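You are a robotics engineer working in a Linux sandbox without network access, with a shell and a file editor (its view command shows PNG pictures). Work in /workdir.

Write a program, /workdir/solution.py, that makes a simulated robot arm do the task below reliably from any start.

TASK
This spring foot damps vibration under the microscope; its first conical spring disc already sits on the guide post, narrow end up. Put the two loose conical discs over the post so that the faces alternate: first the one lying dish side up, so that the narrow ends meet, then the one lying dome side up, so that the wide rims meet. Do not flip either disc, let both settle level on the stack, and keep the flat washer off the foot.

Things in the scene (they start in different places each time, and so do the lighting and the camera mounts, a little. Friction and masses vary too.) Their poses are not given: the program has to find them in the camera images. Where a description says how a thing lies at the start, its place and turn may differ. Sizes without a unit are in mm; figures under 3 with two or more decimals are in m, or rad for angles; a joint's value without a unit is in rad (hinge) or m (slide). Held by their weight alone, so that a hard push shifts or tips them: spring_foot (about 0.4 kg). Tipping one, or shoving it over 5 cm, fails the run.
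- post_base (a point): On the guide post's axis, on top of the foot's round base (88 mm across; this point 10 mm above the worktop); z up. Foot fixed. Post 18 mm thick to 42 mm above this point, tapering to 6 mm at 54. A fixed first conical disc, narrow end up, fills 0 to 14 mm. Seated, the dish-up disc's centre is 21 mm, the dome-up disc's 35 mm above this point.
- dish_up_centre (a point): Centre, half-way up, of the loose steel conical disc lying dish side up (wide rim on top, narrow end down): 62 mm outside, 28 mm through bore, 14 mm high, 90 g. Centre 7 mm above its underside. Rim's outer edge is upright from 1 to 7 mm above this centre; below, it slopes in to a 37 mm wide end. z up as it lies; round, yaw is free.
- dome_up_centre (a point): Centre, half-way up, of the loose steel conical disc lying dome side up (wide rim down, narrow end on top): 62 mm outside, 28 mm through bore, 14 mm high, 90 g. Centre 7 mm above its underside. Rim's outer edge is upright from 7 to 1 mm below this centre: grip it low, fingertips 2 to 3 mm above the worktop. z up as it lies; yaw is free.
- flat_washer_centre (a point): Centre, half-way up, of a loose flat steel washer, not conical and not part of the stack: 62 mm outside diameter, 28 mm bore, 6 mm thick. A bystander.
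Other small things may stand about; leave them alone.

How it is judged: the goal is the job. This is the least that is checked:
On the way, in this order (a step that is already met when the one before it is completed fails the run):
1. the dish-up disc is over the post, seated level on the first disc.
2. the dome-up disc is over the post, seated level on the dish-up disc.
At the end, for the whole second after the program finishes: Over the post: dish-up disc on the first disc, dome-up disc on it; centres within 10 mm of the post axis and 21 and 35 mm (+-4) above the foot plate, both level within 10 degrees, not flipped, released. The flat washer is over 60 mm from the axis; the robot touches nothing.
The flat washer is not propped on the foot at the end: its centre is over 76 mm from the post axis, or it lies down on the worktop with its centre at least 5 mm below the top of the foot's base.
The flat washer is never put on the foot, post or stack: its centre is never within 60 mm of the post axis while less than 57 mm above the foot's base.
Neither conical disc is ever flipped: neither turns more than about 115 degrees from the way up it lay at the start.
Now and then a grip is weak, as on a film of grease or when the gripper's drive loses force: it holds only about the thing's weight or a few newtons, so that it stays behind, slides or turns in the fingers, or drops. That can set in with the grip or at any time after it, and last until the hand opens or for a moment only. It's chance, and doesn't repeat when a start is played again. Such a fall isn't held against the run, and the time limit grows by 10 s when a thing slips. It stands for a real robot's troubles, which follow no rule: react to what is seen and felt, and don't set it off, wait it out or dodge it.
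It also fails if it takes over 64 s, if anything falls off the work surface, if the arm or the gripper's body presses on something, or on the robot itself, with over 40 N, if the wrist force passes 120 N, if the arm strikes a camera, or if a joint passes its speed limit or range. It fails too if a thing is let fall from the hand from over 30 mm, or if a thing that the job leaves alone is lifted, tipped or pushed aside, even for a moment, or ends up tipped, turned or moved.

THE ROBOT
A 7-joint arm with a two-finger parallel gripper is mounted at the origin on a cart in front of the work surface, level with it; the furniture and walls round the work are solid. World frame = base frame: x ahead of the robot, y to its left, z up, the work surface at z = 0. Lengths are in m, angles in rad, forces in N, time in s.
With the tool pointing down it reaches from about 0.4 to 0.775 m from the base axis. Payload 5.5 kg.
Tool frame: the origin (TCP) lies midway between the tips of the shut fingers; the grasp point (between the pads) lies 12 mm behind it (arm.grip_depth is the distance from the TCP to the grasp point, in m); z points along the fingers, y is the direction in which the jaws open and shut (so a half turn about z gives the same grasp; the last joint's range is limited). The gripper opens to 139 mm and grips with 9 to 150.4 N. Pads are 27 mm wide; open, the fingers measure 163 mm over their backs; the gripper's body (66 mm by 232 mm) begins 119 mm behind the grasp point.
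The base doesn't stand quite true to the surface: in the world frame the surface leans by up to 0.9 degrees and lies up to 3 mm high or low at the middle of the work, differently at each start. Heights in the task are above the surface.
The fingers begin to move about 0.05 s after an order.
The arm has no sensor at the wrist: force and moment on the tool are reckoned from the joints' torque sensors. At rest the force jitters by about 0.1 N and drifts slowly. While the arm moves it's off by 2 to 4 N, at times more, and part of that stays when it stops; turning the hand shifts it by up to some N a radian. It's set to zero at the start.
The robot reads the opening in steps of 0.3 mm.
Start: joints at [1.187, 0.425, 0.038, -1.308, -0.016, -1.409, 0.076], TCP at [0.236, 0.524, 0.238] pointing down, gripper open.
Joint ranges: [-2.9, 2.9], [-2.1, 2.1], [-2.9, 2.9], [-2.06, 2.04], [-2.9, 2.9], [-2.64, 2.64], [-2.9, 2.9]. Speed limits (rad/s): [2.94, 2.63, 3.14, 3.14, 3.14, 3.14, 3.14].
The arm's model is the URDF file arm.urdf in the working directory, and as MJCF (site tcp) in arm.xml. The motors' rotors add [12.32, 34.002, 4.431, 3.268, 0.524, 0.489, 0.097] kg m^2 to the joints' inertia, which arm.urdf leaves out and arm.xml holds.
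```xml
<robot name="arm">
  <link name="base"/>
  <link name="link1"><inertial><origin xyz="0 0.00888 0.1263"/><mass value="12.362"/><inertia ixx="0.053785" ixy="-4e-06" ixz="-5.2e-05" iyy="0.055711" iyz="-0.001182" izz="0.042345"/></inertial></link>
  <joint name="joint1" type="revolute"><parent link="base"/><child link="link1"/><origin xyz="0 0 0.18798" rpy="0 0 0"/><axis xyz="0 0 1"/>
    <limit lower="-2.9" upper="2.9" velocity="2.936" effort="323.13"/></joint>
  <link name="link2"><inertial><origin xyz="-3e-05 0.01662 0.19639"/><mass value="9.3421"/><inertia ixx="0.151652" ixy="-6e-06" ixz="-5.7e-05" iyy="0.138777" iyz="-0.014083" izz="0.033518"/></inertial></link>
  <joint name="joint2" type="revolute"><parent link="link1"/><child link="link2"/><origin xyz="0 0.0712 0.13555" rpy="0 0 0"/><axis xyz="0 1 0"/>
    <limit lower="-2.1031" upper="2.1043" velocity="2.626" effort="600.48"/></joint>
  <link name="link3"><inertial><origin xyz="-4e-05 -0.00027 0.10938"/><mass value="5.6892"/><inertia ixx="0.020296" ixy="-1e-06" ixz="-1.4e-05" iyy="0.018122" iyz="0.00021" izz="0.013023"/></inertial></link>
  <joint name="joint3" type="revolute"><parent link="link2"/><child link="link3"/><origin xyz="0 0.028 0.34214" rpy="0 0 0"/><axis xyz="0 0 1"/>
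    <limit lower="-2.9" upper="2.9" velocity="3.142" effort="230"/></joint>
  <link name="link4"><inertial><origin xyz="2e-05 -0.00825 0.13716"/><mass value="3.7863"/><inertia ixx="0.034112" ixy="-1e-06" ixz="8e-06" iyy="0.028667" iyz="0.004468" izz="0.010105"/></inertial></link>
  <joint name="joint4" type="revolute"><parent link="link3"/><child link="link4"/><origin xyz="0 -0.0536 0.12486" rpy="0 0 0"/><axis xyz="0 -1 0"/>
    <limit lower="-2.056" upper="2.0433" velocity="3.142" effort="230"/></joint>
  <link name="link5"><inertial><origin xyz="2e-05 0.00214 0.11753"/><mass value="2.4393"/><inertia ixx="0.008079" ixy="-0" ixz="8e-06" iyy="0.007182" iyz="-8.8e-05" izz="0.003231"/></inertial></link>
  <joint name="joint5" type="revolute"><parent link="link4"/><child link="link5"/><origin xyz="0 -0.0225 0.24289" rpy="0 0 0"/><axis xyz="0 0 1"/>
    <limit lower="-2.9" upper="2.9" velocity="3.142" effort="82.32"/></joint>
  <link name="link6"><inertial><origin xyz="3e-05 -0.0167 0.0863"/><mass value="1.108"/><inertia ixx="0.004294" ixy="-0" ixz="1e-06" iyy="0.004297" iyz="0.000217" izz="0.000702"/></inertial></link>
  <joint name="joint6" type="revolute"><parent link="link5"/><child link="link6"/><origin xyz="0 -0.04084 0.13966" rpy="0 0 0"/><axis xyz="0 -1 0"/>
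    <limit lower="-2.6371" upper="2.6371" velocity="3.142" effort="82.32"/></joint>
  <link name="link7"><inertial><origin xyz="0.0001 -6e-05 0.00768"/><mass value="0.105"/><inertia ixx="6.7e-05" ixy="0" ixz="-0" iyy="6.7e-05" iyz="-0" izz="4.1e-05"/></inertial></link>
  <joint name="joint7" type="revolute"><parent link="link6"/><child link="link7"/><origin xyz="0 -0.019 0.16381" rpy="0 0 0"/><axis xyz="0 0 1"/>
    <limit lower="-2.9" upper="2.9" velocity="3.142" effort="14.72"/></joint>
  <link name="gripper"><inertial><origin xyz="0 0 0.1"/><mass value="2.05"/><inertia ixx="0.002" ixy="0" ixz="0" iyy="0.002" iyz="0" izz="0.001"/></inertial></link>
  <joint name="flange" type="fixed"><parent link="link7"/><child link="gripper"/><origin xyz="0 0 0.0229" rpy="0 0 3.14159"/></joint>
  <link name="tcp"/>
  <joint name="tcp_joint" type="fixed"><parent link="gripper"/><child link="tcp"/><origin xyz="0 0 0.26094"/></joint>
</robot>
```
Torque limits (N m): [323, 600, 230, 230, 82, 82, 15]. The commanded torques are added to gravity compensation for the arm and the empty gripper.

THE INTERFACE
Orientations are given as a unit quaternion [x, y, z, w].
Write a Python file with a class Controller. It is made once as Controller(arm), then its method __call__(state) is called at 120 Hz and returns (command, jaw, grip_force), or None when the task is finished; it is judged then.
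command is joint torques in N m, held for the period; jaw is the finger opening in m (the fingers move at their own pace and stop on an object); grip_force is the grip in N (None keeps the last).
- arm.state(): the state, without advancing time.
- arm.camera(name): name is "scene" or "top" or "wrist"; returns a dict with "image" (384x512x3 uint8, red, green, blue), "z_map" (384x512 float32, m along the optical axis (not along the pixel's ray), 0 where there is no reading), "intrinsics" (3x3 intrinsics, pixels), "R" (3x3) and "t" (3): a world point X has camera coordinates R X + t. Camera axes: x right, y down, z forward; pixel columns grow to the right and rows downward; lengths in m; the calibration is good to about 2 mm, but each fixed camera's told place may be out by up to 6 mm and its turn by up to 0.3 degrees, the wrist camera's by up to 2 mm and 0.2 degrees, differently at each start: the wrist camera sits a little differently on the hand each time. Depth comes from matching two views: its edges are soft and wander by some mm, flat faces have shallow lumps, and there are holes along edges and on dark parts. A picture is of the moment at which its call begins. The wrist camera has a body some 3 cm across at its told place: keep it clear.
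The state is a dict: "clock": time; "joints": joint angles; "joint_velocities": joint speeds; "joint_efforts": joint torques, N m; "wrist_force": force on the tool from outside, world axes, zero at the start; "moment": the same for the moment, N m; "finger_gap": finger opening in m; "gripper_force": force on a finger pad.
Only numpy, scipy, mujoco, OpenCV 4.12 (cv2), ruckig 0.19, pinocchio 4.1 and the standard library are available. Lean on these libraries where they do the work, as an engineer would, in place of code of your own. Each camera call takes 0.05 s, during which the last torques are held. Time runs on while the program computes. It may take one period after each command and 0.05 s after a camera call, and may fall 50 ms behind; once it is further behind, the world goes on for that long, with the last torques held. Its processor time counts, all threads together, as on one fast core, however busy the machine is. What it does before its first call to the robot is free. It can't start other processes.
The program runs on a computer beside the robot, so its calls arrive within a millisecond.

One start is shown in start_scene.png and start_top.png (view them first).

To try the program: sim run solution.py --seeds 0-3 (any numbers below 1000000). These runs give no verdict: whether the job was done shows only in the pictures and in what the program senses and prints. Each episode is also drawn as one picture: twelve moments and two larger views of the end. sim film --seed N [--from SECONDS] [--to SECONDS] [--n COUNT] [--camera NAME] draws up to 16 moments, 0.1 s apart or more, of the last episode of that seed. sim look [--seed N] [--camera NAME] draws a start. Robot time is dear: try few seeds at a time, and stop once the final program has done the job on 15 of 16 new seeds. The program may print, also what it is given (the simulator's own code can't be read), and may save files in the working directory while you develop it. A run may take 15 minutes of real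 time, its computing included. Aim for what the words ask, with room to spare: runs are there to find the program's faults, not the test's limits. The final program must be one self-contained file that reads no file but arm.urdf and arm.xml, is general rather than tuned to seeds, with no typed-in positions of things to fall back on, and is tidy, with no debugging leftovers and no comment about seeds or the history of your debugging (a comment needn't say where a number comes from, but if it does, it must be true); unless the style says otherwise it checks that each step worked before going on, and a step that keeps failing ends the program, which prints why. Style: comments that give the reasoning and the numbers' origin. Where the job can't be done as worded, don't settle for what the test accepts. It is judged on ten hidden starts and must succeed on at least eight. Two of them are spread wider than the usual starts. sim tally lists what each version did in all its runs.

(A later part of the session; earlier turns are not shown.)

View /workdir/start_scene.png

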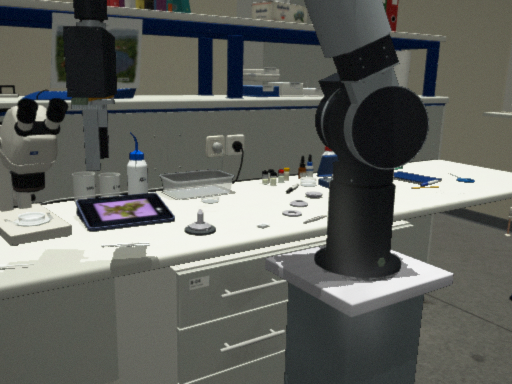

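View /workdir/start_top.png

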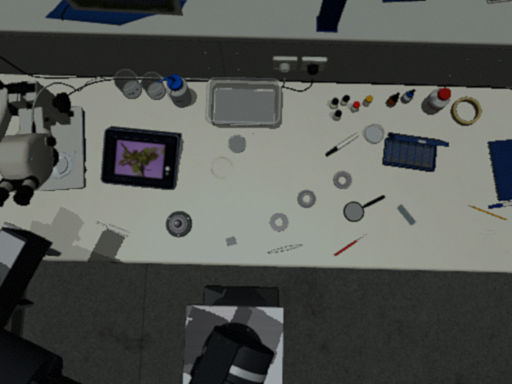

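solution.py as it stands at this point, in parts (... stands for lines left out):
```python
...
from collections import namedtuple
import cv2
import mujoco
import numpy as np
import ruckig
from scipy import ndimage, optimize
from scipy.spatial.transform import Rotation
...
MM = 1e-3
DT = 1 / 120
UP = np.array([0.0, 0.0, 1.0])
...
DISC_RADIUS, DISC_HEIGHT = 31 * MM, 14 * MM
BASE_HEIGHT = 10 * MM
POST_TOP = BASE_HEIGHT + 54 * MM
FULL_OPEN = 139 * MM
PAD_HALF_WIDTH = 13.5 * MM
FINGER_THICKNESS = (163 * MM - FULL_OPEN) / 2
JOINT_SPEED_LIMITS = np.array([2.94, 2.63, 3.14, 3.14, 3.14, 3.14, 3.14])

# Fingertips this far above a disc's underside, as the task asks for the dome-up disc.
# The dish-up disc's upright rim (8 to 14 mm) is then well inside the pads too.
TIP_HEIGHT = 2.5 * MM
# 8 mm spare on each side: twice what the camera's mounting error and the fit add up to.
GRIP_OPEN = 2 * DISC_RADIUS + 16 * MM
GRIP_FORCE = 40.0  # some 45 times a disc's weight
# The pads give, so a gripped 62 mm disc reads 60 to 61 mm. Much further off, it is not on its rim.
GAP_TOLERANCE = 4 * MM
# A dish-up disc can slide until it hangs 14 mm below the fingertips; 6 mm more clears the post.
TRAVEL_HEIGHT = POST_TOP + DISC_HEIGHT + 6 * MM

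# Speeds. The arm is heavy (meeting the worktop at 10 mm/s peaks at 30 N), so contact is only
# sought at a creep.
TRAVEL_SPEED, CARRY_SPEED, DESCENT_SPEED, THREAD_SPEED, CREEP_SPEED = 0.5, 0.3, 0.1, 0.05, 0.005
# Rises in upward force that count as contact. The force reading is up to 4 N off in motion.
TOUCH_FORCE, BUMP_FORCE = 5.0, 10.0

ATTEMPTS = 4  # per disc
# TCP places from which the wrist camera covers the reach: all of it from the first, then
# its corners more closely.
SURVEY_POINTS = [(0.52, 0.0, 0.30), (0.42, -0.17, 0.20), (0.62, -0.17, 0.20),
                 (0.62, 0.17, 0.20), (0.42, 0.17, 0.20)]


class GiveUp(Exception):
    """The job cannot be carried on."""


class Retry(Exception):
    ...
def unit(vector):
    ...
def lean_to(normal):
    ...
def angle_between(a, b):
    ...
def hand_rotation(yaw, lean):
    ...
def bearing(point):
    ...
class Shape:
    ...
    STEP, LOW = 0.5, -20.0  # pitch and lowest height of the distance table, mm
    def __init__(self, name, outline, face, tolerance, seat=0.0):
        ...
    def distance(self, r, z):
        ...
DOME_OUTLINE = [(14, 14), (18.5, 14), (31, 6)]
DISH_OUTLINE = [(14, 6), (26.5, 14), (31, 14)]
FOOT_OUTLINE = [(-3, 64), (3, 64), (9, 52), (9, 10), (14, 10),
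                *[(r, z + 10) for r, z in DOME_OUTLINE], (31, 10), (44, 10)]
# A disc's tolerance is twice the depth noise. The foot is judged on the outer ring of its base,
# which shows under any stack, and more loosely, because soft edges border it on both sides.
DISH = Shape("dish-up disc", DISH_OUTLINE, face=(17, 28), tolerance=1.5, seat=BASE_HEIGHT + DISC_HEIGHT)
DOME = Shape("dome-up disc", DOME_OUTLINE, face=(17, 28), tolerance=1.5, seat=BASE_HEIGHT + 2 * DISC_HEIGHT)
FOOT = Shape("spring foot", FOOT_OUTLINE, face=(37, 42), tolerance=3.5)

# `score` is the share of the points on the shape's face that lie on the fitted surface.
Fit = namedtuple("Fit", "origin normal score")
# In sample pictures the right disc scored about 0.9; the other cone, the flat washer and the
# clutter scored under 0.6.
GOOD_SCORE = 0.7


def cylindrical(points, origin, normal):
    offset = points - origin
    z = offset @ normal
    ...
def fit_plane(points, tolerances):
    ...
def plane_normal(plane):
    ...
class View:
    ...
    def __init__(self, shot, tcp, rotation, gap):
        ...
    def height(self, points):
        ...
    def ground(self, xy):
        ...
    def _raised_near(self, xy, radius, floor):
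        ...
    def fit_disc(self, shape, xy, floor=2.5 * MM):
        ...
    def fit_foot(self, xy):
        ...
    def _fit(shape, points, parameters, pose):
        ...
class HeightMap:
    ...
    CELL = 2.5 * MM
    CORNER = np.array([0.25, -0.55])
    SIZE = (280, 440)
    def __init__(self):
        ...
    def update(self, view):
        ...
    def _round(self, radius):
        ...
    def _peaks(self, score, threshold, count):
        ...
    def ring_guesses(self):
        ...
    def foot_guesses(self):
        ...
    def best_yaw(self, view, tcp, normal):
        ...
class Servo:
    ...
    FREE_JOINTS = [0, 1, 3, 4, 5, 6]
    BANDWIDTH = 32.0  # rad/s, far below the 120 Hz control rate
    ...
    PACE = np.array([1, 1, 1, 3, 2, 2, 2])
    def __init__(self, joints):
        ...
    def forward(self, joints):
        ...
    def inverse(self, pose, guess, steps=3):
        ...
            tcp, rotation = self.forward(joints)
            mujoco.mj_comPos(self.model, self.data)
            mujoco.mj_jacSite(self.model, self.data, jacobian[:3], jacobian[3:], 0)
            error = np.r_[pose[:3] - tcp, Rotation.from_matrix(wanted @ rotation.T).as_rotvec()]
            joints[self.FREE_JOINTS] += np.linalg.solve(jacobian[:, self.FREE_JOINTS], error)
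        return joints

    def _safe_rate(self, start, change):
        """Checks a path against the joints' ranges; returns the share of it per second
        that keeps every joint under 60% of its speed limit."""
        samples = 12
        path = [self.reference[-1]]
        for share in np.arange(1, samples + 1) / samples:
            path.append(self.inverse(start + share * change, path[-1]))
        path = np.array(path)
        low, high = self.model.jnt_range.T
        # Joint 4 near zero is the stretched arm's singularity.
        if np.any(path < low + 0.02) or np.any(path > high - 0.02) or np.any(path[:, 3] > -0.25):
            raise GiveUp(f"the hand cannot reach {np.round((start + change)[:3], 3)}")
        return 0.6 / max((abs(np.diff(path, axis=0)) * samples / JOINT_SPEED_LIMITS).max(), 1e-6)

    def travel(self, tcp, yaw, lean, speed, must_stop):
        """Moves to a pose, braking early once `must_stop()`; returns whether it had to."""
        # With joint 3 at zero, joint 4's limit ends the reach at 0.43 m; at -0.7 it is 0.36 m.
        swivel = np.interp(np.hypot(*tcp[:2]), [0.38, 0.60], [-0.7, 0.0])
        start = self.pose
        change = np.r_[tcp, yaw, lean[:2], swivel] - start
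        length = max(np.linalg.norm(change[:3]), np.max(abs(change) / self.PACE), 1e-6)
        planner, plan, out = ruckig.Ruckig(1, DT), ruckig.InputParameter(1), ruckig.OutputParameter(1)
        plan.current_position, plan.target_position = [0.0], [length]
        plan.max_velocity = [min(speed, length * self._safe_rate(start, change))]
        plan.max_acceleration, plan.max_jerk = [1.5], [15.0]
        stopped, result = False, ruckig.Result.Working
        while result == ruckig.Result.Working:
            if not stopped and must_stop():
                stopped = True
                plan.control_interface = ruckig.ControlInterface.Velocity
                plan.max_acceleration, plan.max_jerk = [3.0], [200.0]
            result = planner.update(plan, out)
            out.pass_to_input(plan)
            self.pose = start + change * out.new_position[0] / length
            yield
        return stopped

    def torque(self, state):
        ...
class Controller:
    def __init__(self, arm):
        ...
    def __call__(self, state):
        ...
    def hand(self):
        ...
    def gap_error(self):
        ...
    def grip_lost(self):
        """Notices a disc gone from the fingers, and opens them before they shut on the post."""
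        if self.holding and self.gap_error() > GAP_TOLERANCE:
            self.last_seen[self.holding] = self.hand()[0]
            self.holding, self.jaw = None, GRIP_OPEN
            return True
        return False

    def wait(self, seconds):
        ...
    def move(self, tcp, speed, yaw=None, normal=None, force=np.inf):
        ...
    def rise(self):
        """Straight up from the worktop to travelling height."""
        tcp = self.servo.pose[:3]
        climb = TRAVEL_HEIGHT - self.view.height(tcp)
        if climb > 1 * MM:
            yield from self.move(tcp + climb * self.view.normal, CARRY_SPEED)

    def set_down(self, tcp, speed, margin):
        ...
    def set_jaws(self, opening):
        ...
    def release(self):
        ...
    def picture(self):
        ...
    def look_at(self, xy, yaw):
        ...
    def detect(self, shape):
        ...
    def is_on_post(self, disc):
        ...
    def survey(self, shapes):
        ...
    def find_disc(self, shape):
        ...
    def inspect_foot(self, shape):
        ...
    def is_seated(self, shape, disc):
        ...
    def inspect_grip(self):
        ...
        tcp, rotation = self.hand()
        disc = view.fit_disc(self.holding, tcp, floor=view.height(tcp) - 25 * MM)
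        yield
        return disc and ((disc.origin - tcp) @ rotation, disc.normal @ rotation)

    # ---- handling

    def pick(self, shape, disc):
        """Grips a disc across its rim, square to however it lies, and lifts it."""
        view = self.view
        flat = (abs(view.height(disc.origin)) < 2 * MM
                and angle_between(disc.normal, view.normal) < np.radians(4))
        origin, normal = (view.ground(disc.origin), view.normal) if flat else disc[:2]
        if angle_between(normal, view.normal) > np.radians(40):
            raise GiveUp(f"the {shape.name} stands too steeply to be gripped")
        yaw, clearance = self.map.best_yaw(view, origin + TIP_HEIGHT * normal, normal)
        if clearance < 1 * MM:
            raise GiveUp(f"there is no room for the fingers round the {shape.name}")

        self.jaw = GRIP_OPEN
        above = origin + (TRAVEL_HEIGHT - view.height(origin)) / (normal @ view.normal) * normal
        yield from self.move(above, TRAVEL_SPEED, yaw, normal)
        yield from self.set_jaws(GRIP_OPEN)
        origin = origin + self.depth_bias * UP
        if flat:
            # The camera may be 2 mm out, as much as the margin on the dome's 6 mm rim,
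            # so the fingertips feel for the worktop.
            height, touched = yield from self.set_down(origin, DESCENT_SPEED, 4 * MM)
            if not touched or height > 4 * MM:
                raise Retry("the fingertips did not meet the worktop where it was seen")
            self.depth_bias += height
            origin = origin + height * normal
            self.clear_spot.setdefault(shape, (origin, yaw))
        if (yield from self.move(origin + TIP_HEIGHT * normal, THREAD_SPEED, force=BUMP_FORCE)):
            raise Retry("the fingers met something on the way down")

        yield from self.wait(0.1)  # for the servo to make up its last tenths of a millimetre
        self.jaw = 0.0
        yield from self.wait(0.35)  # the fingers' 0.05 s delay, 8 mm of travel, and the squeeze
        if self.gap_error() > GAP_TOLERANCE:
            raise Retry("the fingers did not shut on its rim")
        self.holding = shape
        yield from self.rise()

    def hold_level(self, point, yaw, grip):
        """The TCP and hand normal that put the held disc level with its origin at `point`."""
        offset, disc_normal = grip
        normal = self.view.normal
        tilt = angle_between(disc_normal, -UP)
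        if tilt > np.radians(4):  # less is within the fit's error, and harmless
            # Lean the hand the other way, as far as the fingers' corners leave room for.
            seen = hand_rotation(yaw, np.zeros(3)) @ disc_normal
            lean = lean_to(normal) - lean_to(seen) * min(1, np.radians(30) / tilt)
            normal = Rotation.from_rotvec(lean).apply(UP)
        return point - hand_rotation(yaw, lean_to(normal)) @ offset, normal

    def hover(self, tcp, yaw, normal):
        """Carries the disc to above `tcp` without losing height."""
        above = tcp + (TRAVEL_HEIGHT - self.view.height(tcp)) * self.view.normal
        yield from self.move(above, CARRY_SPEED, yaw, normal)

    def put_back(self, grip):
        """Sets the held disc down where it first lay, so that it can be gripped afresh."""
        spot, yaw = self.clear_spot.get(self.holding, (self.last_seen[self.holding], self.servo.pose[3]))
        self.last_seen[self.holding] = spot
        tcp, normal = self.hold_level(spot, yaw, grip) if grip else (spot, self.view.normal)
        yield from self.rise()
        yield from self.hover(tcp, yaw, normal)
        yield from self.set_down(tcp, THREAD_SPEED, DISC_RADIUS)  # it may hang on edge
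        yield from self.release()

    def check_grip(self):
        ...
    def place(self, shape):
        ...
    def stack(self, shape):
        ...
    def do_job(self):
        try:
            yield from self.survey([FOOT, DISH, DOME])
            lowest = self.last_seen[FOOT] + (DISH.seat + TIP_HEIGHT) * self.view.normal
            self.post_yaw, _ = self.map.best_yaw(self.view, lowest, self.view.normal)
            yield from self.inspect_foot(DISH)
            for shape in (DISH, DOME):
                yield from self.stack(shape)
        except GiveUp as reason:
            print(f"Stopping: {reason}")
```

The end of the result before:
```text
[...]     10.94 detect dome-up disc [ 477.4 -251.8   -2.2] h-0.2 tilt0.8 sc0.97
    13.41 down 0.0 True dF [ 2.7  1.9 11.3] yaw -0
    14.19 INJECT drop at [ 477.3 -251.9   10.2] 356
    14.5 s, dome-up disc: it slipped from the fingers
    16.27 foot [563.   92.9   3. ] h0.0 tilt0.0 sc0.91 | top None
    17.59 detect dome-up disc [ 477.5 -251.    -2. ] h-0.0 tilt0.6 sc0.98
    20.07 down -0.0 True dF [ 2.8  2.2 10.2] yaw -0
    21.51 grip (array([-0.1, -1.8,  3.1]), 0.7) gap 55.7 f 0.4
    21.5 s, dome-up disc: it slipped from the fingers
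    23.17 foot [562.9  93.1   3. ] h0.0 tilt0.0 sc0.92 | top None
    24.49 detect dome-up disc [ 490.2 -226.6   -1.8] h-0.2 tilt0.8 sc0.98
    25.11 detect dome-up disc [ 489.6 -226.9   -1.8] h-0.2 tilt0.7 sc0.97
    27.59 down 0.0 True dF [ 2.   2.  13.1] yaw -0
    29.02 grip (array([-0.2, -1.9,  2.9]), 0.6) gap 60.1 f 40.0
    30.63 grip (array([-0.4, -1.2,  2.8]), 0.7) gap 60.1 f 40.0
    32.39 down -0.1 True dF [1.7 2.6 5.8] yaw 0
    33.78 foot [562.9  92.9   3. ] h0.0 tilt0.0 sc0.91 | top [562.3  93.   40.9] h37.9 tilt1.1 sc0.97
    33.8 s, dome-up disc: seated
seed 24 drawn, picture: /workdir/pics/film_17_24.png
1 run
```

```bash
cd /workdir; sim film --seed 21 --from 33.4 --to 35.6 --n 12 --camera wrist; python3 - <<'E'
import numpy as np,glob
np.set_printoptions(precision=1,suppress=True,linewidth=200)
fs=sorted(glob.glob('logs/*.npy'))
for f,a,b,st in((fs[-4],33.6,35.2,5),(fs[-4],41.0,42.4,8),(fs[-3],7,8.9,10),(fs[-1],20.5,21.6,6)):
    L=np.load(f);print(f)
    for l in L[(L[:,0]>a)&(L[:,0]<b)][::st]:print('%.2f'%l[0],l[1:4]*1e3,l[7:10],round(l[10]*1e3,1),round(l[11],1))
E
```

```text
picture: /workdir/pics/part_0_21.png
logs/217757174.npy
33.61 [554.4  52.4  50.4] [0.4 2.  1.6] 78.1 0.0
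33.65 [554.3  52.7  48.3] [-0.1  1.9  0.4] 78.1 0.0
33.69 [554.2  53.1  46.2] [ 0.   1.8 -0.1] 78.1 0.0
33.73 [554.2  53.5  44.2] [-0.3  2.1 -0.2] 78.1 0.0
33.77 [554.1  53.8  42.1] [-0.7  1.9 -0.4] 78.1 0.0
33.82 [554.1  54.1  40.1] [ 0.   1.9 -0.2] 78.1 0.0
33.86 [554.   54.5  38. ] [-0.4  1.3 -0.1] 78.1 0.0
33.90 [554.   54.8  36. ] [-0.3  1.6  0.7] 78.1 0.0
33.94 [553.9  55.2  34. ] [-0.6  2.   1.1] 78.1 0.0
33.98 [553.8  55.5  31.9] [-1.   2.1  0.6] 78.1 0.0
34.02 [553.8  55.9  29.8] [-0.6  2.3  0.8] 78.1 0.0
34.07 [553.7  56.2  27.8] [-0.6  2.9  1. ] 78.1 0.0
34.11 [553.7  56.6  25.7] [0.1 2.6 1.4] 78.1 0.0
34.15 [553.6  57.   23.7] [-0.3  2.3  1.6] 78.1 0.0
34.19 [553.5  57.3  21.6] [0.4 1.9 1.4] 78.1 0.0
34.23 [553.5  57.6  19.6] [-0.1  1.4  1.1] 78.1 0.0
34.27 [553.4  58.   17.5] [-0.5  1.1  0.9] 78.1 0.0
34.32 [553.4  58.3  15.5] [-0.3  1.2  1.2] 78.1 0.0
34.36 [553.3  58.7  13.4] [-0.2  1.4  0.6] 78.1 0.0
34.40 [553.2  59.   11.3] [0.1 1.3 0.2] 78.1 0.0
34.44 [553.1  59.3   9.4] [ 0.3  1.5 -1.3] 78.1 0.0
34.48 [553.1  59.5   8.4] [ 0.4  2.1 -1.4] 78.1 0.0
34.52 [553.1  59.5   8.3] [0.8 1.6 0.4] 78.1 0.0
34.57 [553.1  59.5   8.3] [1.  1.4 0.6] 78.1 0.0
34.61 [553.1  59.5   8.3] [1.  1.3 0.6] 78.1 0.0
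34.65 [553.1  59.5   8.3] [1.  1.3 0.4] 78.1 0.0
34.69 [553.1  59.5   8.3] [0.7 1.6 0.4] 77.0 0.0
34.73 [553.1  59.5   8.3] [0.8 1.5 0.3] 69.9 0.0
34.77 [553.1  59.5   8.3] [-1.8  0.7  2.5] 60.3 40.8
34.82 [553.1  59.5   8.3] [0.6 1.2 0.8] 60.1 40.0
34.86 [553.1  59.5   8.3] [0.7 1.3 0.6] 60.1 40.0
34.90 [553.1  59.5   8.3] [0.6 1.  0.7] 60.1 40.0
34.94 [553.1  59.5   8.3] [1.  1.3 0.5] 60.1 29.9
34.98 [553.1  59.5   8.3] [1.1 1.4 0.3] 60.9 9.8
35.02 [553.1  59.5   8.3] [ 0.2  1.5 -1.1] 60.9 7.9
35.07 [553.7  59.7   9.6] [ 0.8  0.7 -4.3] 60.6 7.4
35.11 [554.8  59.8  13.4] [ 2.1 -1.1 13.6] 51.6 32.5
35.15 [554.9  59.8  14.1] [ 4.  -1.2 12.2] 51.1 6.2
35.19 [554.3  59.9  14.2] [0.9 0.7 0.5] 58.1 0.0
logs/217757174.npy
41.01 [551.3  55.9  24.7] [0.5 0.8 1.9] 78.1 0.0
41.08 [551.2  56.5  21.4] [0.8 1.4 1.5] 78.1 0.0
41.14 [551.1  57.1  18.1] [0.1 1.6 1.4] 78.1 0.0
41.21 [551.   57.6  14.8] [0.5 1.8 1.5] 78.1 0.0
41.27 [550.9  58.2  11.5] [0.3 0.9 1.1] 78.1 0.0
41.34 [550.8  58.7   8.7] [ 0.2  1.3 -0.9] 78.1 0.0
41.41 [550.8  58.8   8.3] [0.8 1.3 0.7] 78.1 0.0
41.48 [550.8  58.8   8.3] [0.4 1.2 0.6] 78.1 0.0
41.54 [550.8  58.8   8.3] [0.7 1.4 0.8] 78.1 0.0
41.61 [550.7  58.8   8.3] [0.5 1.3 0.5] 69.9 0.0
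41.67 [550.8  58.8   8.2] [0.6 1.3 0.9] 60.1 40.0
41.74 [550.7  58.8   8.2] [0.5 1.2 0.9] 60.1 40.0
41.81 [550.8  58.8   8.2] [0.3 1.3 0.8] 60.1 40.0
41.88 [550.7  58.8   8.2] [0.3 1.2 0.6] 60.1 40.0
41.94 [551.3  58.9   9.6] [ 0.5  1.2 -4. ] 60.1 40.0
42.01 [552.   59.2  17.2] [ 1.1  1.6 -3.6] 60.1 40.0
42.08 [551.8  59.1  31.4] [ 0.1  1.2 -1.1] 60.1 40.0
42.14 [551.7  59.2  49.3] [-0.6  1.7 -1.3] 60.1 40.0
42.21 [551.7  59.3  66.4] [0.2 0.8 2.5] 60.1 40.0
42.27 [551.7  59.4  78.6] [1.  2.1 2.9] 60.1 40.0
42.34 [551.7  59.5  84.2] [1.  1.7 1.8] 60.1 40.0
logs/217853730.npy
7.01 [ 524.9 -255.3    2. ] [0.9 2.6 0.6] 60.6 40.0
7.09 [ 524.9 -255.3    2. ] [0.6 2.6 0.6] 60.6 40.0
7.17 [ 524.9 -255.3    2. ] [0.8 2.4 0.6] 60.9 29.5
7.26 [ 524.9 -255.2    3.9] [ 0.7  2.4 -2.9] 60.9 22.3
7.34 [ 525.1 -255.    14.3] [ 0.4  2.8 -3.6] 60.9 22.1
7.42 [ 525.1 -255.2   34.4] [-0.1  2.8 -2.8] 60.9 22.1
7.51 [ 525.2 -255.2   57.3] [0.1 2.1 0.4] 60.9 22.1
7.59 [ 525.2 -255.    74.6] [-0.8  2.5  2.7] 60.9 22.1
7.67 [ 525.2 -254.9   81.9] [-0.6  3.4  0.7] 60.9 22.1
7.76 [ 525.2 -254.8   82.6] [-0.9  4.  -1.8] 60.9 22.1
7.84 [ 525.3 -254.8   82.7] [-0.5  3.8 -1.5] 60.9 22.1
7.97 [ 525.3 -254.8   82.7] [-0.9  3.6 -1.5] 60.9 22.1
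8.06 [ 525.7 -252.3   83. ] [ 0.1  0.4 -1.4] 60.9 22.1
8.14 [ 525.3 -240.9   82.9] [-1.5 -0.7 -0.8] 60.9 22.1
8.22 [ 527.2 -219.9   82.7] [ 0.5  1.3 -0.6] 60.9 22.1
8.31 [ 529.4 -195.1   82.4] [1.5 2.1 1.1] 60.9 22.1
8.39 [ 531.5 -170.2   82.1] [-0.7  2.  -0.6] 60.9 22.1
8.47 [ 533.4 -145.2   81.9] [-0.1  1.8 -1.9] 60.9 22.1
8.56 [ 535.2 -120.2   81.7] [-0.8  1.6 -0.7] 60.9 22.1
8.64 [537.1 -95.3  81.5] [-0.5  1.4 -0.5] 60.9 22.1
8.72 [538.9 -70.4  81.4] [-1.6  1.6 -0. ] 60.9 22.1
8.81 [540.6 -45.4  81.3] [-0.8  2.5  0.5] 60.9 22.1
8.89 [542.6 -20.6  80.8] [-1.4  1.  -0.1] 60.9 22.1
logs/218017305.npy
20.51 [ 477.6 -251.     0.8] [ 2.2  0.8 -0.5] 60.1 40.3
20.56 [ 477.5 -250.9    0.8] [ 2.2  1.2 -1. ] 60.1 40.0
20.61 [ 477.5 -251.     0.8] [ 2.3  1.2 -1.2] 60.1 40.0
20.66 [ 477.5 -251.     0.8] [ 2.1  1.  -1. ] 60.1 40.0
20.71 [ 477.5 -251.     0.9] [ 2.3  1.1 -0.9] 60.1 40.0
20.76 [ 477.5 -251.     1.1] [ 2.1  1.2 -2.9] 60.1 40.0
20.81 [ 477.4 -251.     3.3] [ 2.3  0.5 -4.8] 60.1 40.0
20.86 [ 477.4 -251.1    8.9] [ 2.4  0.7 -5. ] 60.1 40.0
20.91 [ 477.4 -251.2   18.3] [ 1.8  1.5 -4.1] 60.1 40.0
20.96 [ 477.3 -251.3   30.9] [ 2.6  0.4 -2.5] 60.1 40.0
21.01 [ 477.2 -251.5   44.8] [ 1.8  2.2 -1.3] 60.1 40.0
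21.06 [ 477.  -251.7   58.3] [ 2.1  2.8 -0.9] 60.1 40.0
21.11 [ 476.8 -251.8   69.5] [1.8 2.4 1.3] 60.1 40.0
21.16 [ 476.7 -251.9   77.1] [2.3 3.  0.9] 60.1 40.0
21.21 [ 476.6 -252.    80.9] [1.5 2.4 0.9] 60.1 40.0
21.26 [ 476.5 -251.9   81.9] [ 1.6  2.2 -1. ] 60.1 40.0
21.31 [ 476.5 -251.9   82. ] [ 1.5  2.6 -2.6] 60.1 40.0
21.36 [ 476.6 -252.    82.1] [ 1.8  2.2 -2.2] 60.1 40.0
21.41 [ 476.6 -252.    82.1] [ 1.3  2.1 -2.1] 60.3 17.9
21.51 [ 476.6 -252.    82.1] [ 0.7 -0.2 -1. ] 55.7 0.4
21.56 [ 476.6 -252.    82.1] [ 1.4  2.1 -1.3] 26.5 0.0
```

View /workdir/pics/part_0_21.png

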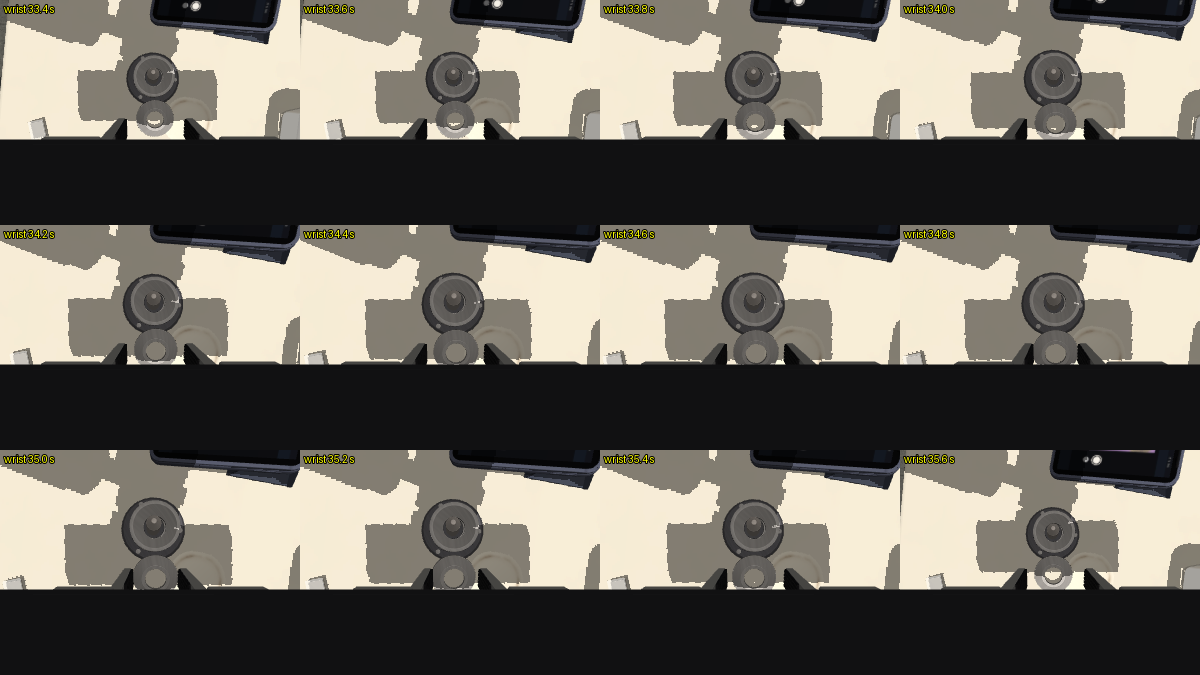

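```bash
cd /workdir; python3 - <<'E'
s=open('solution.py').read()
def R(a,b):
    global s
    assert s.count(a)==1,a
    s=s.replace(a,b)
R('''        """Notices a disc gone from the fingers, and opens them before they shut on the post."""
        if self.holding and self.gap_error() > GAP_TOLERANCE:
''','''        """Notices a disc gone from the fingers, and opens them before they shut on the post.

        While the pads still press on it the disc has only shifted, and must not be let fall.
        """
        empty = self.state["gripper_force"] < 1.0 or self.state["finger_gap"] < DISC_HEIGHT / 2
        if self.holding and empty and self.gap_error() > GAP_TOLERANCE:
''')
R("0.5, 0.3, 0.1, 0.05, 0.005","0.5, 0.3, 0.1, 0.035, 0.005")
R("DESCENT_SPEED, 4 * MM)","DESCENT_SPEED, 5 * MM)")
R("height > 4 * MM:","height > 5 * MM:")
R("THREAD_SPEED, DISC_RADIUS)  # it may hang on edge","THREAD_SPEED, 8 * MM)  # a leaning pad's corner lands early")
R("""all of it from the first, then
# its corners more closely.""","""most of it from the first, then
# its corners more closely.""")
R("(0.52, 0.0, 0.30), (0.42, -0.17, 0.20), (0.62, -0.17, 0.20),\n                 (0.62, 0.17, 0.20), (0.42, 0.17, 0.20)]",
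  "(0.48, 0.0, 0.28), (0.40, 0.17, 0.20), (0.40, -0.17, 0.20),\n                 (0.62, -0.17, 0.20), (0.62, 0.17, 0.20)]")
open('solution.py','w').write(s)
E
cat > ft2.py <<'E'
Logged=Controller
class Controller(Logged):
    n=0;k=0
    def inspect_grip(s):
        r=yield from super().inspect_grip()
        if s.holding is DISH and s.n==0:
            s.n=1; s.P('INJECT unseen grip'); return None
        return r
    def place(s,sh):
        if sh is DOME and s.k==0:
            s.k=1; s.P('INJECT post 13 mm off'); s.post=s.post._replace(origin=s.post.origin+[.013,0,0])
        yield from super().place(sh)
E
cat > ft3.py <<'E'
Logged=Controller
class Controller(Logged):
    seen=()
    def pick(s,sh,d):
        if sh not in s.seen:
            s.seen+=(sh,); a=np.radians(25 if sh is DISH else 12); s.P('INJECT skew pick')
            s.clear_spot[sh]=(s.view.ground(d.origin),bearing(d.origin)); b=bearing(d.origin)
            n=np.array([np.sin(a)*np.cos(b),np.sin(a)*np.sin(b),np.cos(a)])
            d=d._replace(normal=n,origin=d.origin+[0,0,.005 if sh is DISH else .0015])
        yield from super().pick(sh,d)
E
cat solution.py logtail.py ft2.py > fault5.py; cat solution.py logtail.py ft3.py > fault6.py; sim run fault5.py --seeds 25;  sim run fault6.py --seeds 26
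```

```text
seed 25: ran (51.92 s, 0.05 s of it while the program computed)
  peaks (forces smoothed over 0.04 s; joint_speed as a share of its limit): {'wrist_N': 9.06, 'joint_speed': 0.5}
  printed:
    1.82 detect spring foot [458.9 144.6   1.3] h0.0 tilt0.0 sc0.98
    1.87 detect dish-up disc [ 486.9 -219.8    1.9] h-0.3 tilt1.1 sc0.88
    1.96 detect dome-up disc [514.8 -61.4   1.3] h-0.1 tilt0.8 sc0.84
    3.10 foot [459.4 143.9   1.2] h0.0 tilt0.0 sc1.00 | top None
    4.44 detect dish-up disc [ 488.1 -218.     2.2] h-0.2 tilt0.4 sc0.95
    7.26 down -0.7 True dF [ 1.7  3.4 12.7] yaw 0
    8.68 grip (array([-1. , -1.2,  2.4]), 0.6) gap 60.9 f 22.2
    8.68 INJECT unseen grip
    12.78 down -0.0 True dF [ 1.6  1.4 13.5] yaw 0
    13.6 s, dish-up disc: it does not sit properly in the fingers
    14.92 foot [459.4 143.6   1.2] h0.0 tilt0.0 sc1.00 | top None
    16.25 detect dish-up disc [ 488.5 -216.5    2.2] h-0.1 tilt0.4 sc0.95
    18.93 down 0.0 True dF [ 2.2  3.  10.5] yaw 0
    20.37 grip (array([-0.8, -1.5,  2. ]), 0.7) gap 60.6 f 40.0
    22.09 grip (array([-0.8, -1.3,  2. ]), 0.7) gap 60.6 f 40.0
    24.60 down -0.3 True dF [1.1 1.4 7.4] yaw 0
    26.04 foot [458.7 143.7   1.2] h0.0 tilt0.0 sc0.99 | top [460.2 144.1  25.1] h23.9 tilt0.5 sc0.96
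    26.0 s, dish-up disc: seated
    27.10 detect dome-up disc [514.6 -60.8   1.2] h-0.2 tilt0.6 sc0.97
    29.78 down 0.0 True dF [ 2.5  3.2 10.6] yaw 0
    31.01 INJECT post 13 mm off
    31.23 grip (array([-0.8, -1.8,  2.1]), 2.4) gap 60.1 f 40.0
    32.43 grip (array([-0.6, -1.6,  2.1]), 1.8) gap 60.1 f 40.0
    33.52 down 16.2 True dF [ 8.   0.7 13. ] yaw 1
    38.86 down 0.3 True dF [1.5 1.7 7.3] yaw 0
    39.6 s, dome-up disc: it would not go down the post
    40.72 foot [459.3 144.    1.1] h0.0 tilt0.0 sc0.99 | top None
    41.77 detect dome-up disc [515.4 -61.2   1.1] h-0.3 tilt1.1 sc0.98
    44.46 down -0.0 True dF [ 2.3  2.9 12.7] yaw 0
    45.88 grip (array([-0.8, -1.3,  2.2]), 2.0) gap 60.1 f 40.0
    47.11 grip (array([-0.9, -1.7,  1.9]), 1.6) gap 60.1 f 40.0
    49.22 down -0.2 True dF [2.6 2.6 8.4] yaw 0
    50.62 foot [460.  144.1   1.1] h0.0 tilt0.0 sc0.95 | top [460.7 144.1  39. ] h37.9 tilt0.6 sc0.98
    50.6 s, dome-up disc: seated
seed 25 drawn, picture: /workdir/pics/film_18_25.png
1 run
seed 26: ran (5.44 s)
  peaks (forces smoothed over 0.04 s; joint_speed as a share of its limit): {'wrist_N': 3.33, 'joint_speed': 0.45}
  printed:
    1.82 detect spring foot [534.8  66.8   0.2] h0.0 tilt0.0 sc0.96
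    1.87 detect dish-up disc [ 586.1 -192.8    0.9] h-0.3 tilt0.7 sc0.83
    1.91 detect dome-up disc [576.6 -46.4   0.3] h-0.2 tilt1.1 sc0.86
    2.98 foot [534.9  66.2  -0.7] h0.0 tilt0.0 sc1.00 | top None
    4.14 detect dish-up disc [ 586.7 -191.6    0.3] h-0.2 tilt0.4 sc0.94
    4.14 INJECT skew pick
    Stopping: the hand cannot reach [ 0.6 -0.2  0.1]
seed 26 drawn, picture: /workdir/pics/film_19_26.png
1 run
```

```bash
cd /workdir; python3 - <<'E'
s=open('solution.py').read()
def R(a,b):
    global s
    assert s.count(a)==1,a
    s=s.replace(a,b)
a=s.index("    def _safe_rate");b=s.index("        planner, plan, out")
s=s[:a]+'''    def route(self, tcp, yaw, lean):
        """The change of pose to a target and the joint angles along it, or None if out of reach."""
        # With joint 3 at zero, joint 4's limit ends the reach at 0.43 m; at -0.7 it is 0.36 m.
        swivel = np.interp(np.hypot(*tcp[:2]), [0.38, 0.60], [-0.7, 0.0])
        change = np.r_[tcp, yaw, lean[:2], swivel] - self.pose
        low, high = self.model.jnt_range.T
        path = [self.reference[-1]]
        for share in np.linspace(0, 1, 13)[1:]:
            joints = self.inverse(self.pose + share * change, path[-1])
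            # Joint 4 near zero is the stretched arm's singularity.
            if np.any(joints < low + 0.02) or np.any(joints > high - 0.02) or joints[3] > -0.25:
                return None
            path.append(joints)
        return change, np.array(path)

    def travel(self, tcp, yaw, lean, speed, must_stop):
        """Moves to a pose, braking early once `must_stop()`; returns whether it had to."""
        route = self.route(tcp, yaw, lean)
        if route is None:
            raise GiveUp(f"the hand cannot reach {np.round(tcp, 3)}")
        start, (change, path) = self.pose, route
        length = max(np.linalg.norm(change[:3]), np.max(abs(change) / self.PACE), 1e-6)
        # No joint may use more than 60% of its speed limit.
        shortest_time = (abs(np.diff(path, axis=0)) / (0.6 * JOINT_SPEED_LIMITS)).max() * (len(path) - 1)
'''+s[b:]
R("[min(speed, length * self._safe_rate(start, change))]","[length / max(length / speed, shortest_time)]")
R('''    def pick(self, shape, disc):
        """Grips a disc across its rim, square to however it lies, and lifts it."""
''','''    def above(self, tcp, normal):
        """The point at travelling height on the line from `tcp` along `normal`."""
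        return tcp + (TRAVEL_HEIGHT - self.view.height(tcp)) / (normal @ self.view.normal) * normal

    def within_reach(self, point, yaw, normal):
        """`normal`, or as much of its lean as the arm can give the hand above `point`."""
        for share in (1.0, 0.6, 0.3):
            leaning = unit(share * normal + (1 - share) * self.view.normal)
            # The 10 mm further out allow for the disc's offset in the hand.
            tcp = self.above(point, leaning) + 10 * MM * unit(point)
            if self.servo.route(tcp, yaw, lean_to(leaning)):
                return leaning
        return self.view.normal

    def pick(self, shape, disc):
        """Grips a disc across its rim, square to however it lies, and lifts it."""
''')
R('''        self.jaw = GRIP_OPEN
        above = origin + (TRAVEL_HEIGHT - view.height(origin)) / (normal @ view.normal) * normal
        yield from self.move(above, TRAVEL_SPEED, yaw, normal)
''','''        normal = self.within_reach(origin, yaw, normal)
        self.jaw = GRIP_OPEN
        yield from self.move(self.above(origin, normal), TRAVEL_SPEED, yaw, normal)
''')
R("normal = Rotation.from_rotvec(lean).apply(UP)","normal = self.within_reach(point, yaw, Rotation.from_rotvec(lean).apply(UP))")
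R('''        """Carries the disc to above `tcp` without losing height."""
        above = tcp + (TRAVEL_HEIGHT - self.view.height(tcp)) * self.view.normal
        yield from self.move(above, CARRY_SPEED, yaw, normal)
''','''        """Carries the disc to straight above `tcp`."""
        yield from self.move(self.above(tcp, self.view.normal), CARRY_SPEED, yaw, normal)
''')
R('''        climb = TRAVEL_HEIGHT - self.view.height(tcp)
        if climb > 1 * MM:
            yield from self.move(tcp + climb * self.view.normal, CARRY_SPEED)
''','''        if self.view.height(tcp) < TRAVEL_HEIGHT - 1 * MM:
            yield from self.move(self.above(tcp, self.view.normal), CARRY_SPEED)
''')
open('solution.py','w').write(s)
E
cat solution.py logtail.py ft3.py > fault6.py; sim run fault6.py --seeds 26-27
```

```text
seed 26: ran (16.04 s)
  peaks (forces smoothed over 0.04 s; joint_speed as a share of its limit): {'wrist_N': 5.96, 'joint_speed': 0.51}
  printed:
    1.82 detect spring foot [534.8  66.8   0.2] h0.0 tilt0.0 sc0.96
    1.87 detect dish-up disc [ 586.1 -192.8    0.9] h-0.3 tilt0.7 sc0.83
    1.91 detect dome-up disc [576.6 -46.4   0.3] h-0.2 tilt1.1 sc0.86
    2.98 foot [534.9  66.2  -0.7] h0.0 tilt0.0 sc1.00 | top None
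    4.14 detect dish-up disc [ 586.7 -191.6    0.3] h-0.2 tilt0.4 sc0.94
    4.14 INJECT skew pick
    8.51 grip (array([ 1.5, -1. ,  6.7]), 14.0) gap 60.3 f 40.0
    9.90 grip (array([ 1.5, -0.8,  6.7]), 13.9) gap 60.3 f 40.0
    12.28 down 0.3 True dF [1.7 1.4 7. ] yaw 0
    13.85 foot [535.   66.   -0.7] h0.0 tilt0.0 sc0.97 | top [534.7  65.8  23.1] h23.8 tilt0.5 sc0.96
    13.8 s, dish-up disc: seated
    14.74 detect dome-up disc [576.7 -45.6  -0.4] h-0.2 tilt0.6 sc0.97
    14.74 INJECT skew pick
    Stopping: there is no room for the fingers round the dome-up disc
seed 27: ran (5.63 s)
  peaks (forces smoothed over 0.04 s; joint_speed as a share of its limit): {'wrist_N': 3.34, 'joint_speed': 0.57}
  printed:
    1.82 detect spring foot [425.  106.3   3.8] h0.0 tilt0.0 sc0.99
    1.84 detect dish-up disc [ 591.5 -194.9    3.7] h0.1 tilt0.7 sc0.83
    1.86 detect dome-up disc [653.3 -41.2   4.5] h-0.7 tilt1.1 sc0.91
    2.98 foot [425.9 106.1   3.7] h0.0 tilt0.0 sc1.00 | top None
    4.33 detect dish-up disc [ 590.6 -194.2    2.3] h-0.1 tilt0.3 sc0.94
    4.33 INJECT skew pick
    Stopping: there is no room for the fingers round the dish-up disc
seed 26 drawn, picture: /workdir/pics/film_21_26.png
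seed 27 drawn, picture: /workdir/pics/film_21_27.png
2 run
```

```bash
cd /workdir; python3 - <<'E'
s=open('solution.py').read()
def R(a,b):
    global s
    assert s.count(a)==1,a
    s=s.replace(a,b)
R('''        yaw, clearance = self.map.best_yaw(view, origin + TIP_HEIGHT * normal, normal)
        if clearance < 1 * MM:
            raise GiveUp(f"there is no room for the fingers round the {shape.name}")
''','''        for tip_height in TIP_HEIGHTS[shape]:
            yaw, clearance = self.map.best_yaw(view, origin + tip_height * normal, normal)
            if clearance > 2 * MM:
                break
        else:
            raise Retry("there is no room for the fingers round it")
''')
R("self.move(origin + TIP_HEIGHT * normal,","self.move(origin + tip_height * normal,")
R("(DISH.seat + TIP_HEIGHT)","(DISH.seat + TIP_HEIGHTS[DISH][0])")
R('''# Fingertips this far above a disc's underside, as the task asks for the dome-up disc.
# The dish-up disc's upright rim (8 to 14 mm) is then well inside the pads too.
TIP_HEIGHT = 2.5 * MM
''','')
R('''face=(37, 42), tolerance=3.5)
''','''face=(37, 42), tolerance=3.5)

# Fingertip heights above a disc's underside, best first. 2.5 mm is what the task asks for the
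# dome; the others, for a cramped place, still overlap the upright rim (dome 0-6, dish 8-14 mm).
TIP_HEIGHTS = {DOME: (2.5 * MM, 4 * MM), DISH: (2.5 * MM, 5 * MM, 8 * MM)}
''')
open('solution.py','w').write(s)
E
cat solution.py logtail.py ft3.py > fault6.py; sim run fault6.py --seeds 27;  (cat solution.py logtail.py; echo "DROP=(0.062,0.10)"; cat faulttail.py) > fault1.py; sim run fault1.py --seeds 28-29
```

```text
seed 27: ran (33.6 s)
  peaks (forces smoothed over 0.04 s; joint_speed as a share of its limit): {'wrist_N': 21.23, 'joint_speed': 0.57}
  printed:
    1.82 detect spring foot [425.  106.3   3.8] h0.0 tilt0.0 sc0.99
    1.84 detect dish-up disc [ 591.5 -194.9    3.7] h0.1 tilt0.7 sc0.83
    1.86 detect dome-up disc [653.3 -41.2   4.5] h-0.7 tilt1.1 sc0.91
    2.98 foot [425.9 106.1   3.7] h0.0 tilt0.0 sc1.00 | top None
    4.33 detect dish-up disc [ 590.6 -194.2    2.3] h-0.1 tilt0.3 sc0.94
    4.33 INJECT skew pick
    8.63 grip (array([ 0.7,  1.4, 10. ]), 14.5) gap 59.8 f 40.0
    10.30 grip (array([ 0.9,  1.2, 10. ]), 14.5) gap 59.8 f 40.0
    12.61 down -0.2 True dF [1.6 1.8 9. ] yaw -0
    14.18 foot [425.8 106.2   3.7] h0.0 tilt0.0 sc0.99 | top [425.8 105.5  27.6] h23.9 tilt0.4 sc0.96
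    14.2 s, dish-up disc: seated
    15.50 detect dome-up disc [652.2 -40.1   4.2] h-0.2 tilt0.7 sc0.97
    15.50 INJECT skew pick
    19.1 s, dome-up disc: the fingers did not shut on its rim
    21.30 foot [425.9 105.9   3.7] h0.0 tilt0.0 sc1.00 | top None
    22.62 detect dome-up disc [651.9 -42.    4.1] h-0.3 tilt0.5 sc0.97
    25.30 down -0.5 True dF [ 1.8  2.2 11.3] yaw -0
    26.74 grip (array([-0.5,  1.5,  2.5]), 1.5) gap 60.1 f 29.7
    28.17 grip (array([-0.4,  1.9,  2.3]), 1.3) gap 60.1 f 29.7
    30.91 down -4.0 False dF [1.6 1.8 4.9] yaw -0
    32.30 foot [426.1 106.1   3.7] h0.0 tilt0.0 sc0.97 | top [425.7 106.   41.4] h37.7 tilt0.6 sc0.98
    32.3 s, dome-up disc: seated
seed 27 drawn, picture: /workdir/pics/film_22_27.png
1 run
seed 28: ran (32.4 s)
  peaks (forces smoothed over 0.04 s; joint_speed as a share of its limit): {'wrist_N': 8.63, 'joint_speed': 0.53}
  printed:
    1.82 detect spring foot [448.4 184.1   2.3] h0.0 tilt0.0 sc0.99
    1.86 detect dish-up disc [ 592.2 -103.     3.8] h-0.3 tilt0.7 sc0.82
    1.89 detect dome-up disc [ 497.1 -238.3    2.9] h-0.2 tilt3.0 sc0.89
    3.08 foot [448.2 184.6   2.8] h0.0 tilt0.0 sc1.00 | top None
    4.35 detect dish-up disc [ 591.6 -101.6    3.5] h-0.0 tilt0.4 sc0.96
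    7.00 down 0.0 True dF [ 1.4  2.4 10.7] yaw 0
    8.43 grip (array([-1.2, -0.9,  2.6]), 1.4) gap 60.6 f 40.0
    9.44 INJECT drop at [475.1 131.4  86.1] 60
    9.7 s, dish-up disc: it slipped from the fingers
    10.68 foot [448.1 184.8   2.8] h0.0 tilt0.0 sc1.00 | top None
    11.12 detect dish-up disc [485.  113.3   3.1] h-0.1 tilt0.3 sc0.95
    11.93 detect dish-up disc [485.2 112.9   2.8] h-0.1 tilt0.4 sc0.96
    15.22 down -0.1 True dF [ 1.8  2.4 13. ] yaw -60
    16.65 grip (array([-0.7, -0.3,  2.7]), 1.4) gap 60.9 f 40.0
    18.52 grip (array([-0.7, -0.5,  2.8]), 0.9) gap 60.9 f 40.0
    21.02 down -0.5 True dF [2.  2.1 8. ] yaw -0
    22.46 foot [446.9 185.1   2.7] h0.0 tilt0.0 sc0.99 | top [448.8 185.2  26.7] h23.9 tilt0.7 sc0.95
    22.5 s, dish-up disc: seated
    23.91 detect dome-up disc [ 498.  -237.1    2.3] h-0.2 tilt0.5 sc0.96
    26.57 down 0.0 True dF [2.  2.1 9.8] yaw -0
    28.01 grip (array([-0.9, -0.9,  2.9]), 1.4) gap 59.8 f 40.0
    29.25 INJECT drop at [459.5  88.2  85.5] 98
    29.6 s, dome-up disc: it slipped from the fingers
    30.49 foot [448.  182.7   2.8] h0.0 tilt0.0 sc0.74 | top None
    31.10 detect dome-up disc [452.9 144.4  23.9] h21.2 tilt48.3 sc0.93
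    Stopping: the dome-up disc stands too steeply to be gripped
seed 29: ran (34.31 s)
  peaks (forces smoothed over 0.04 s; joint_speed as a share of its limit): {'wrist_N': 13.29, 'joint_speed': 0.45}
  printed:
    1.82 detect spring foot [533.7  23.8   0.3] h0.0 tilt0.0 sc0.97
    1.87 detect dish-up disc [ 673.9 -133.5    2.9] h0.1 tilt0.8 sc0.83
    1.91 detect dome-up disc [ 460.5 -132.     2.2] h-0.4 tilt2.1 sc0.88
    2.96 foot [533.8  24.    0.4] h0.0 tilt0.0 sc1.00 | top None
    4.04 detect dish-up disc [ 672.7 -132.2    2.7] h-0.2 tilt1.0 sc0.95
    6.83 down -1.0 True dF [2.2 1.7 7. ] yaw 0
    8.26 grip (array([-0.9, -0.1,  1.5]), 1.4) gap 60.6 f 40.0
    8.90 INJECT drop at [574.6 -20.5  84.9] 60
    9.2 s, dish-up disc: it slipped from the fingers
    10.13 foot [533.4  24.7   0.4] h0.0 tilt0.0 sc1.00 | top None
    10.58 detect dish-up disc [595.4 -34.3   1.1] h-0.3 tilt0.6 sc0.94
    11.44 detect dish-up disc [594.9 -33.9   1.3] h-0.0 tilt0.3 sc0.94
    14.12 down 0.0 True dF [ 2.3  1.7 13.4] yaw -10
    15.55 grip (array([-0.6,  0.5,  1.5]), 0.7) gap 60.9 f 40.0
    16.39 grip (array([-0.7, -0.1,  1.4]), 1.2) gap 60.9 f 40.0
    18.87 down 0.1 True dF [2.2 2.1 7.2] yaw -0
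    20.31 foot [533.4  24.8   0.4] h0.0 tilt0.0 sc0.99 | top [534.1  24.9  24.4] h24.0 tilt0.8 sc0.97
    20.3 s, dish-up disc: seated
    21.30 detect dome-up disc [ 460.2 -130.5    2.5] h-0.3 tilt0.4 sc0.96
    23.98 down -0.1 True dF [ 2.6  1.2 18.1] yaw 0
    25.42 grip (array([-1. ,  0.2,  1.5]), 1.6) gap 60.1 f 40.0
    25.81 INJECT drop at [491.3 -63.7  85.8] 98
    26.1 s, dome-up disc: it slipped from the fingers
    28.07 detect spring foot None
    29.16 detect spring foot None
    30.49 detect spring foot None
    31.67 detect spring foot None
    33.01 detect spring foot None
    Stopping: cannot find the spring foot
seed 28 drawn, picture: /workdir/pics/film_24_28.png
seed 29 drawn, picture: /workdir/pics/film_24_29.png
2 run
```

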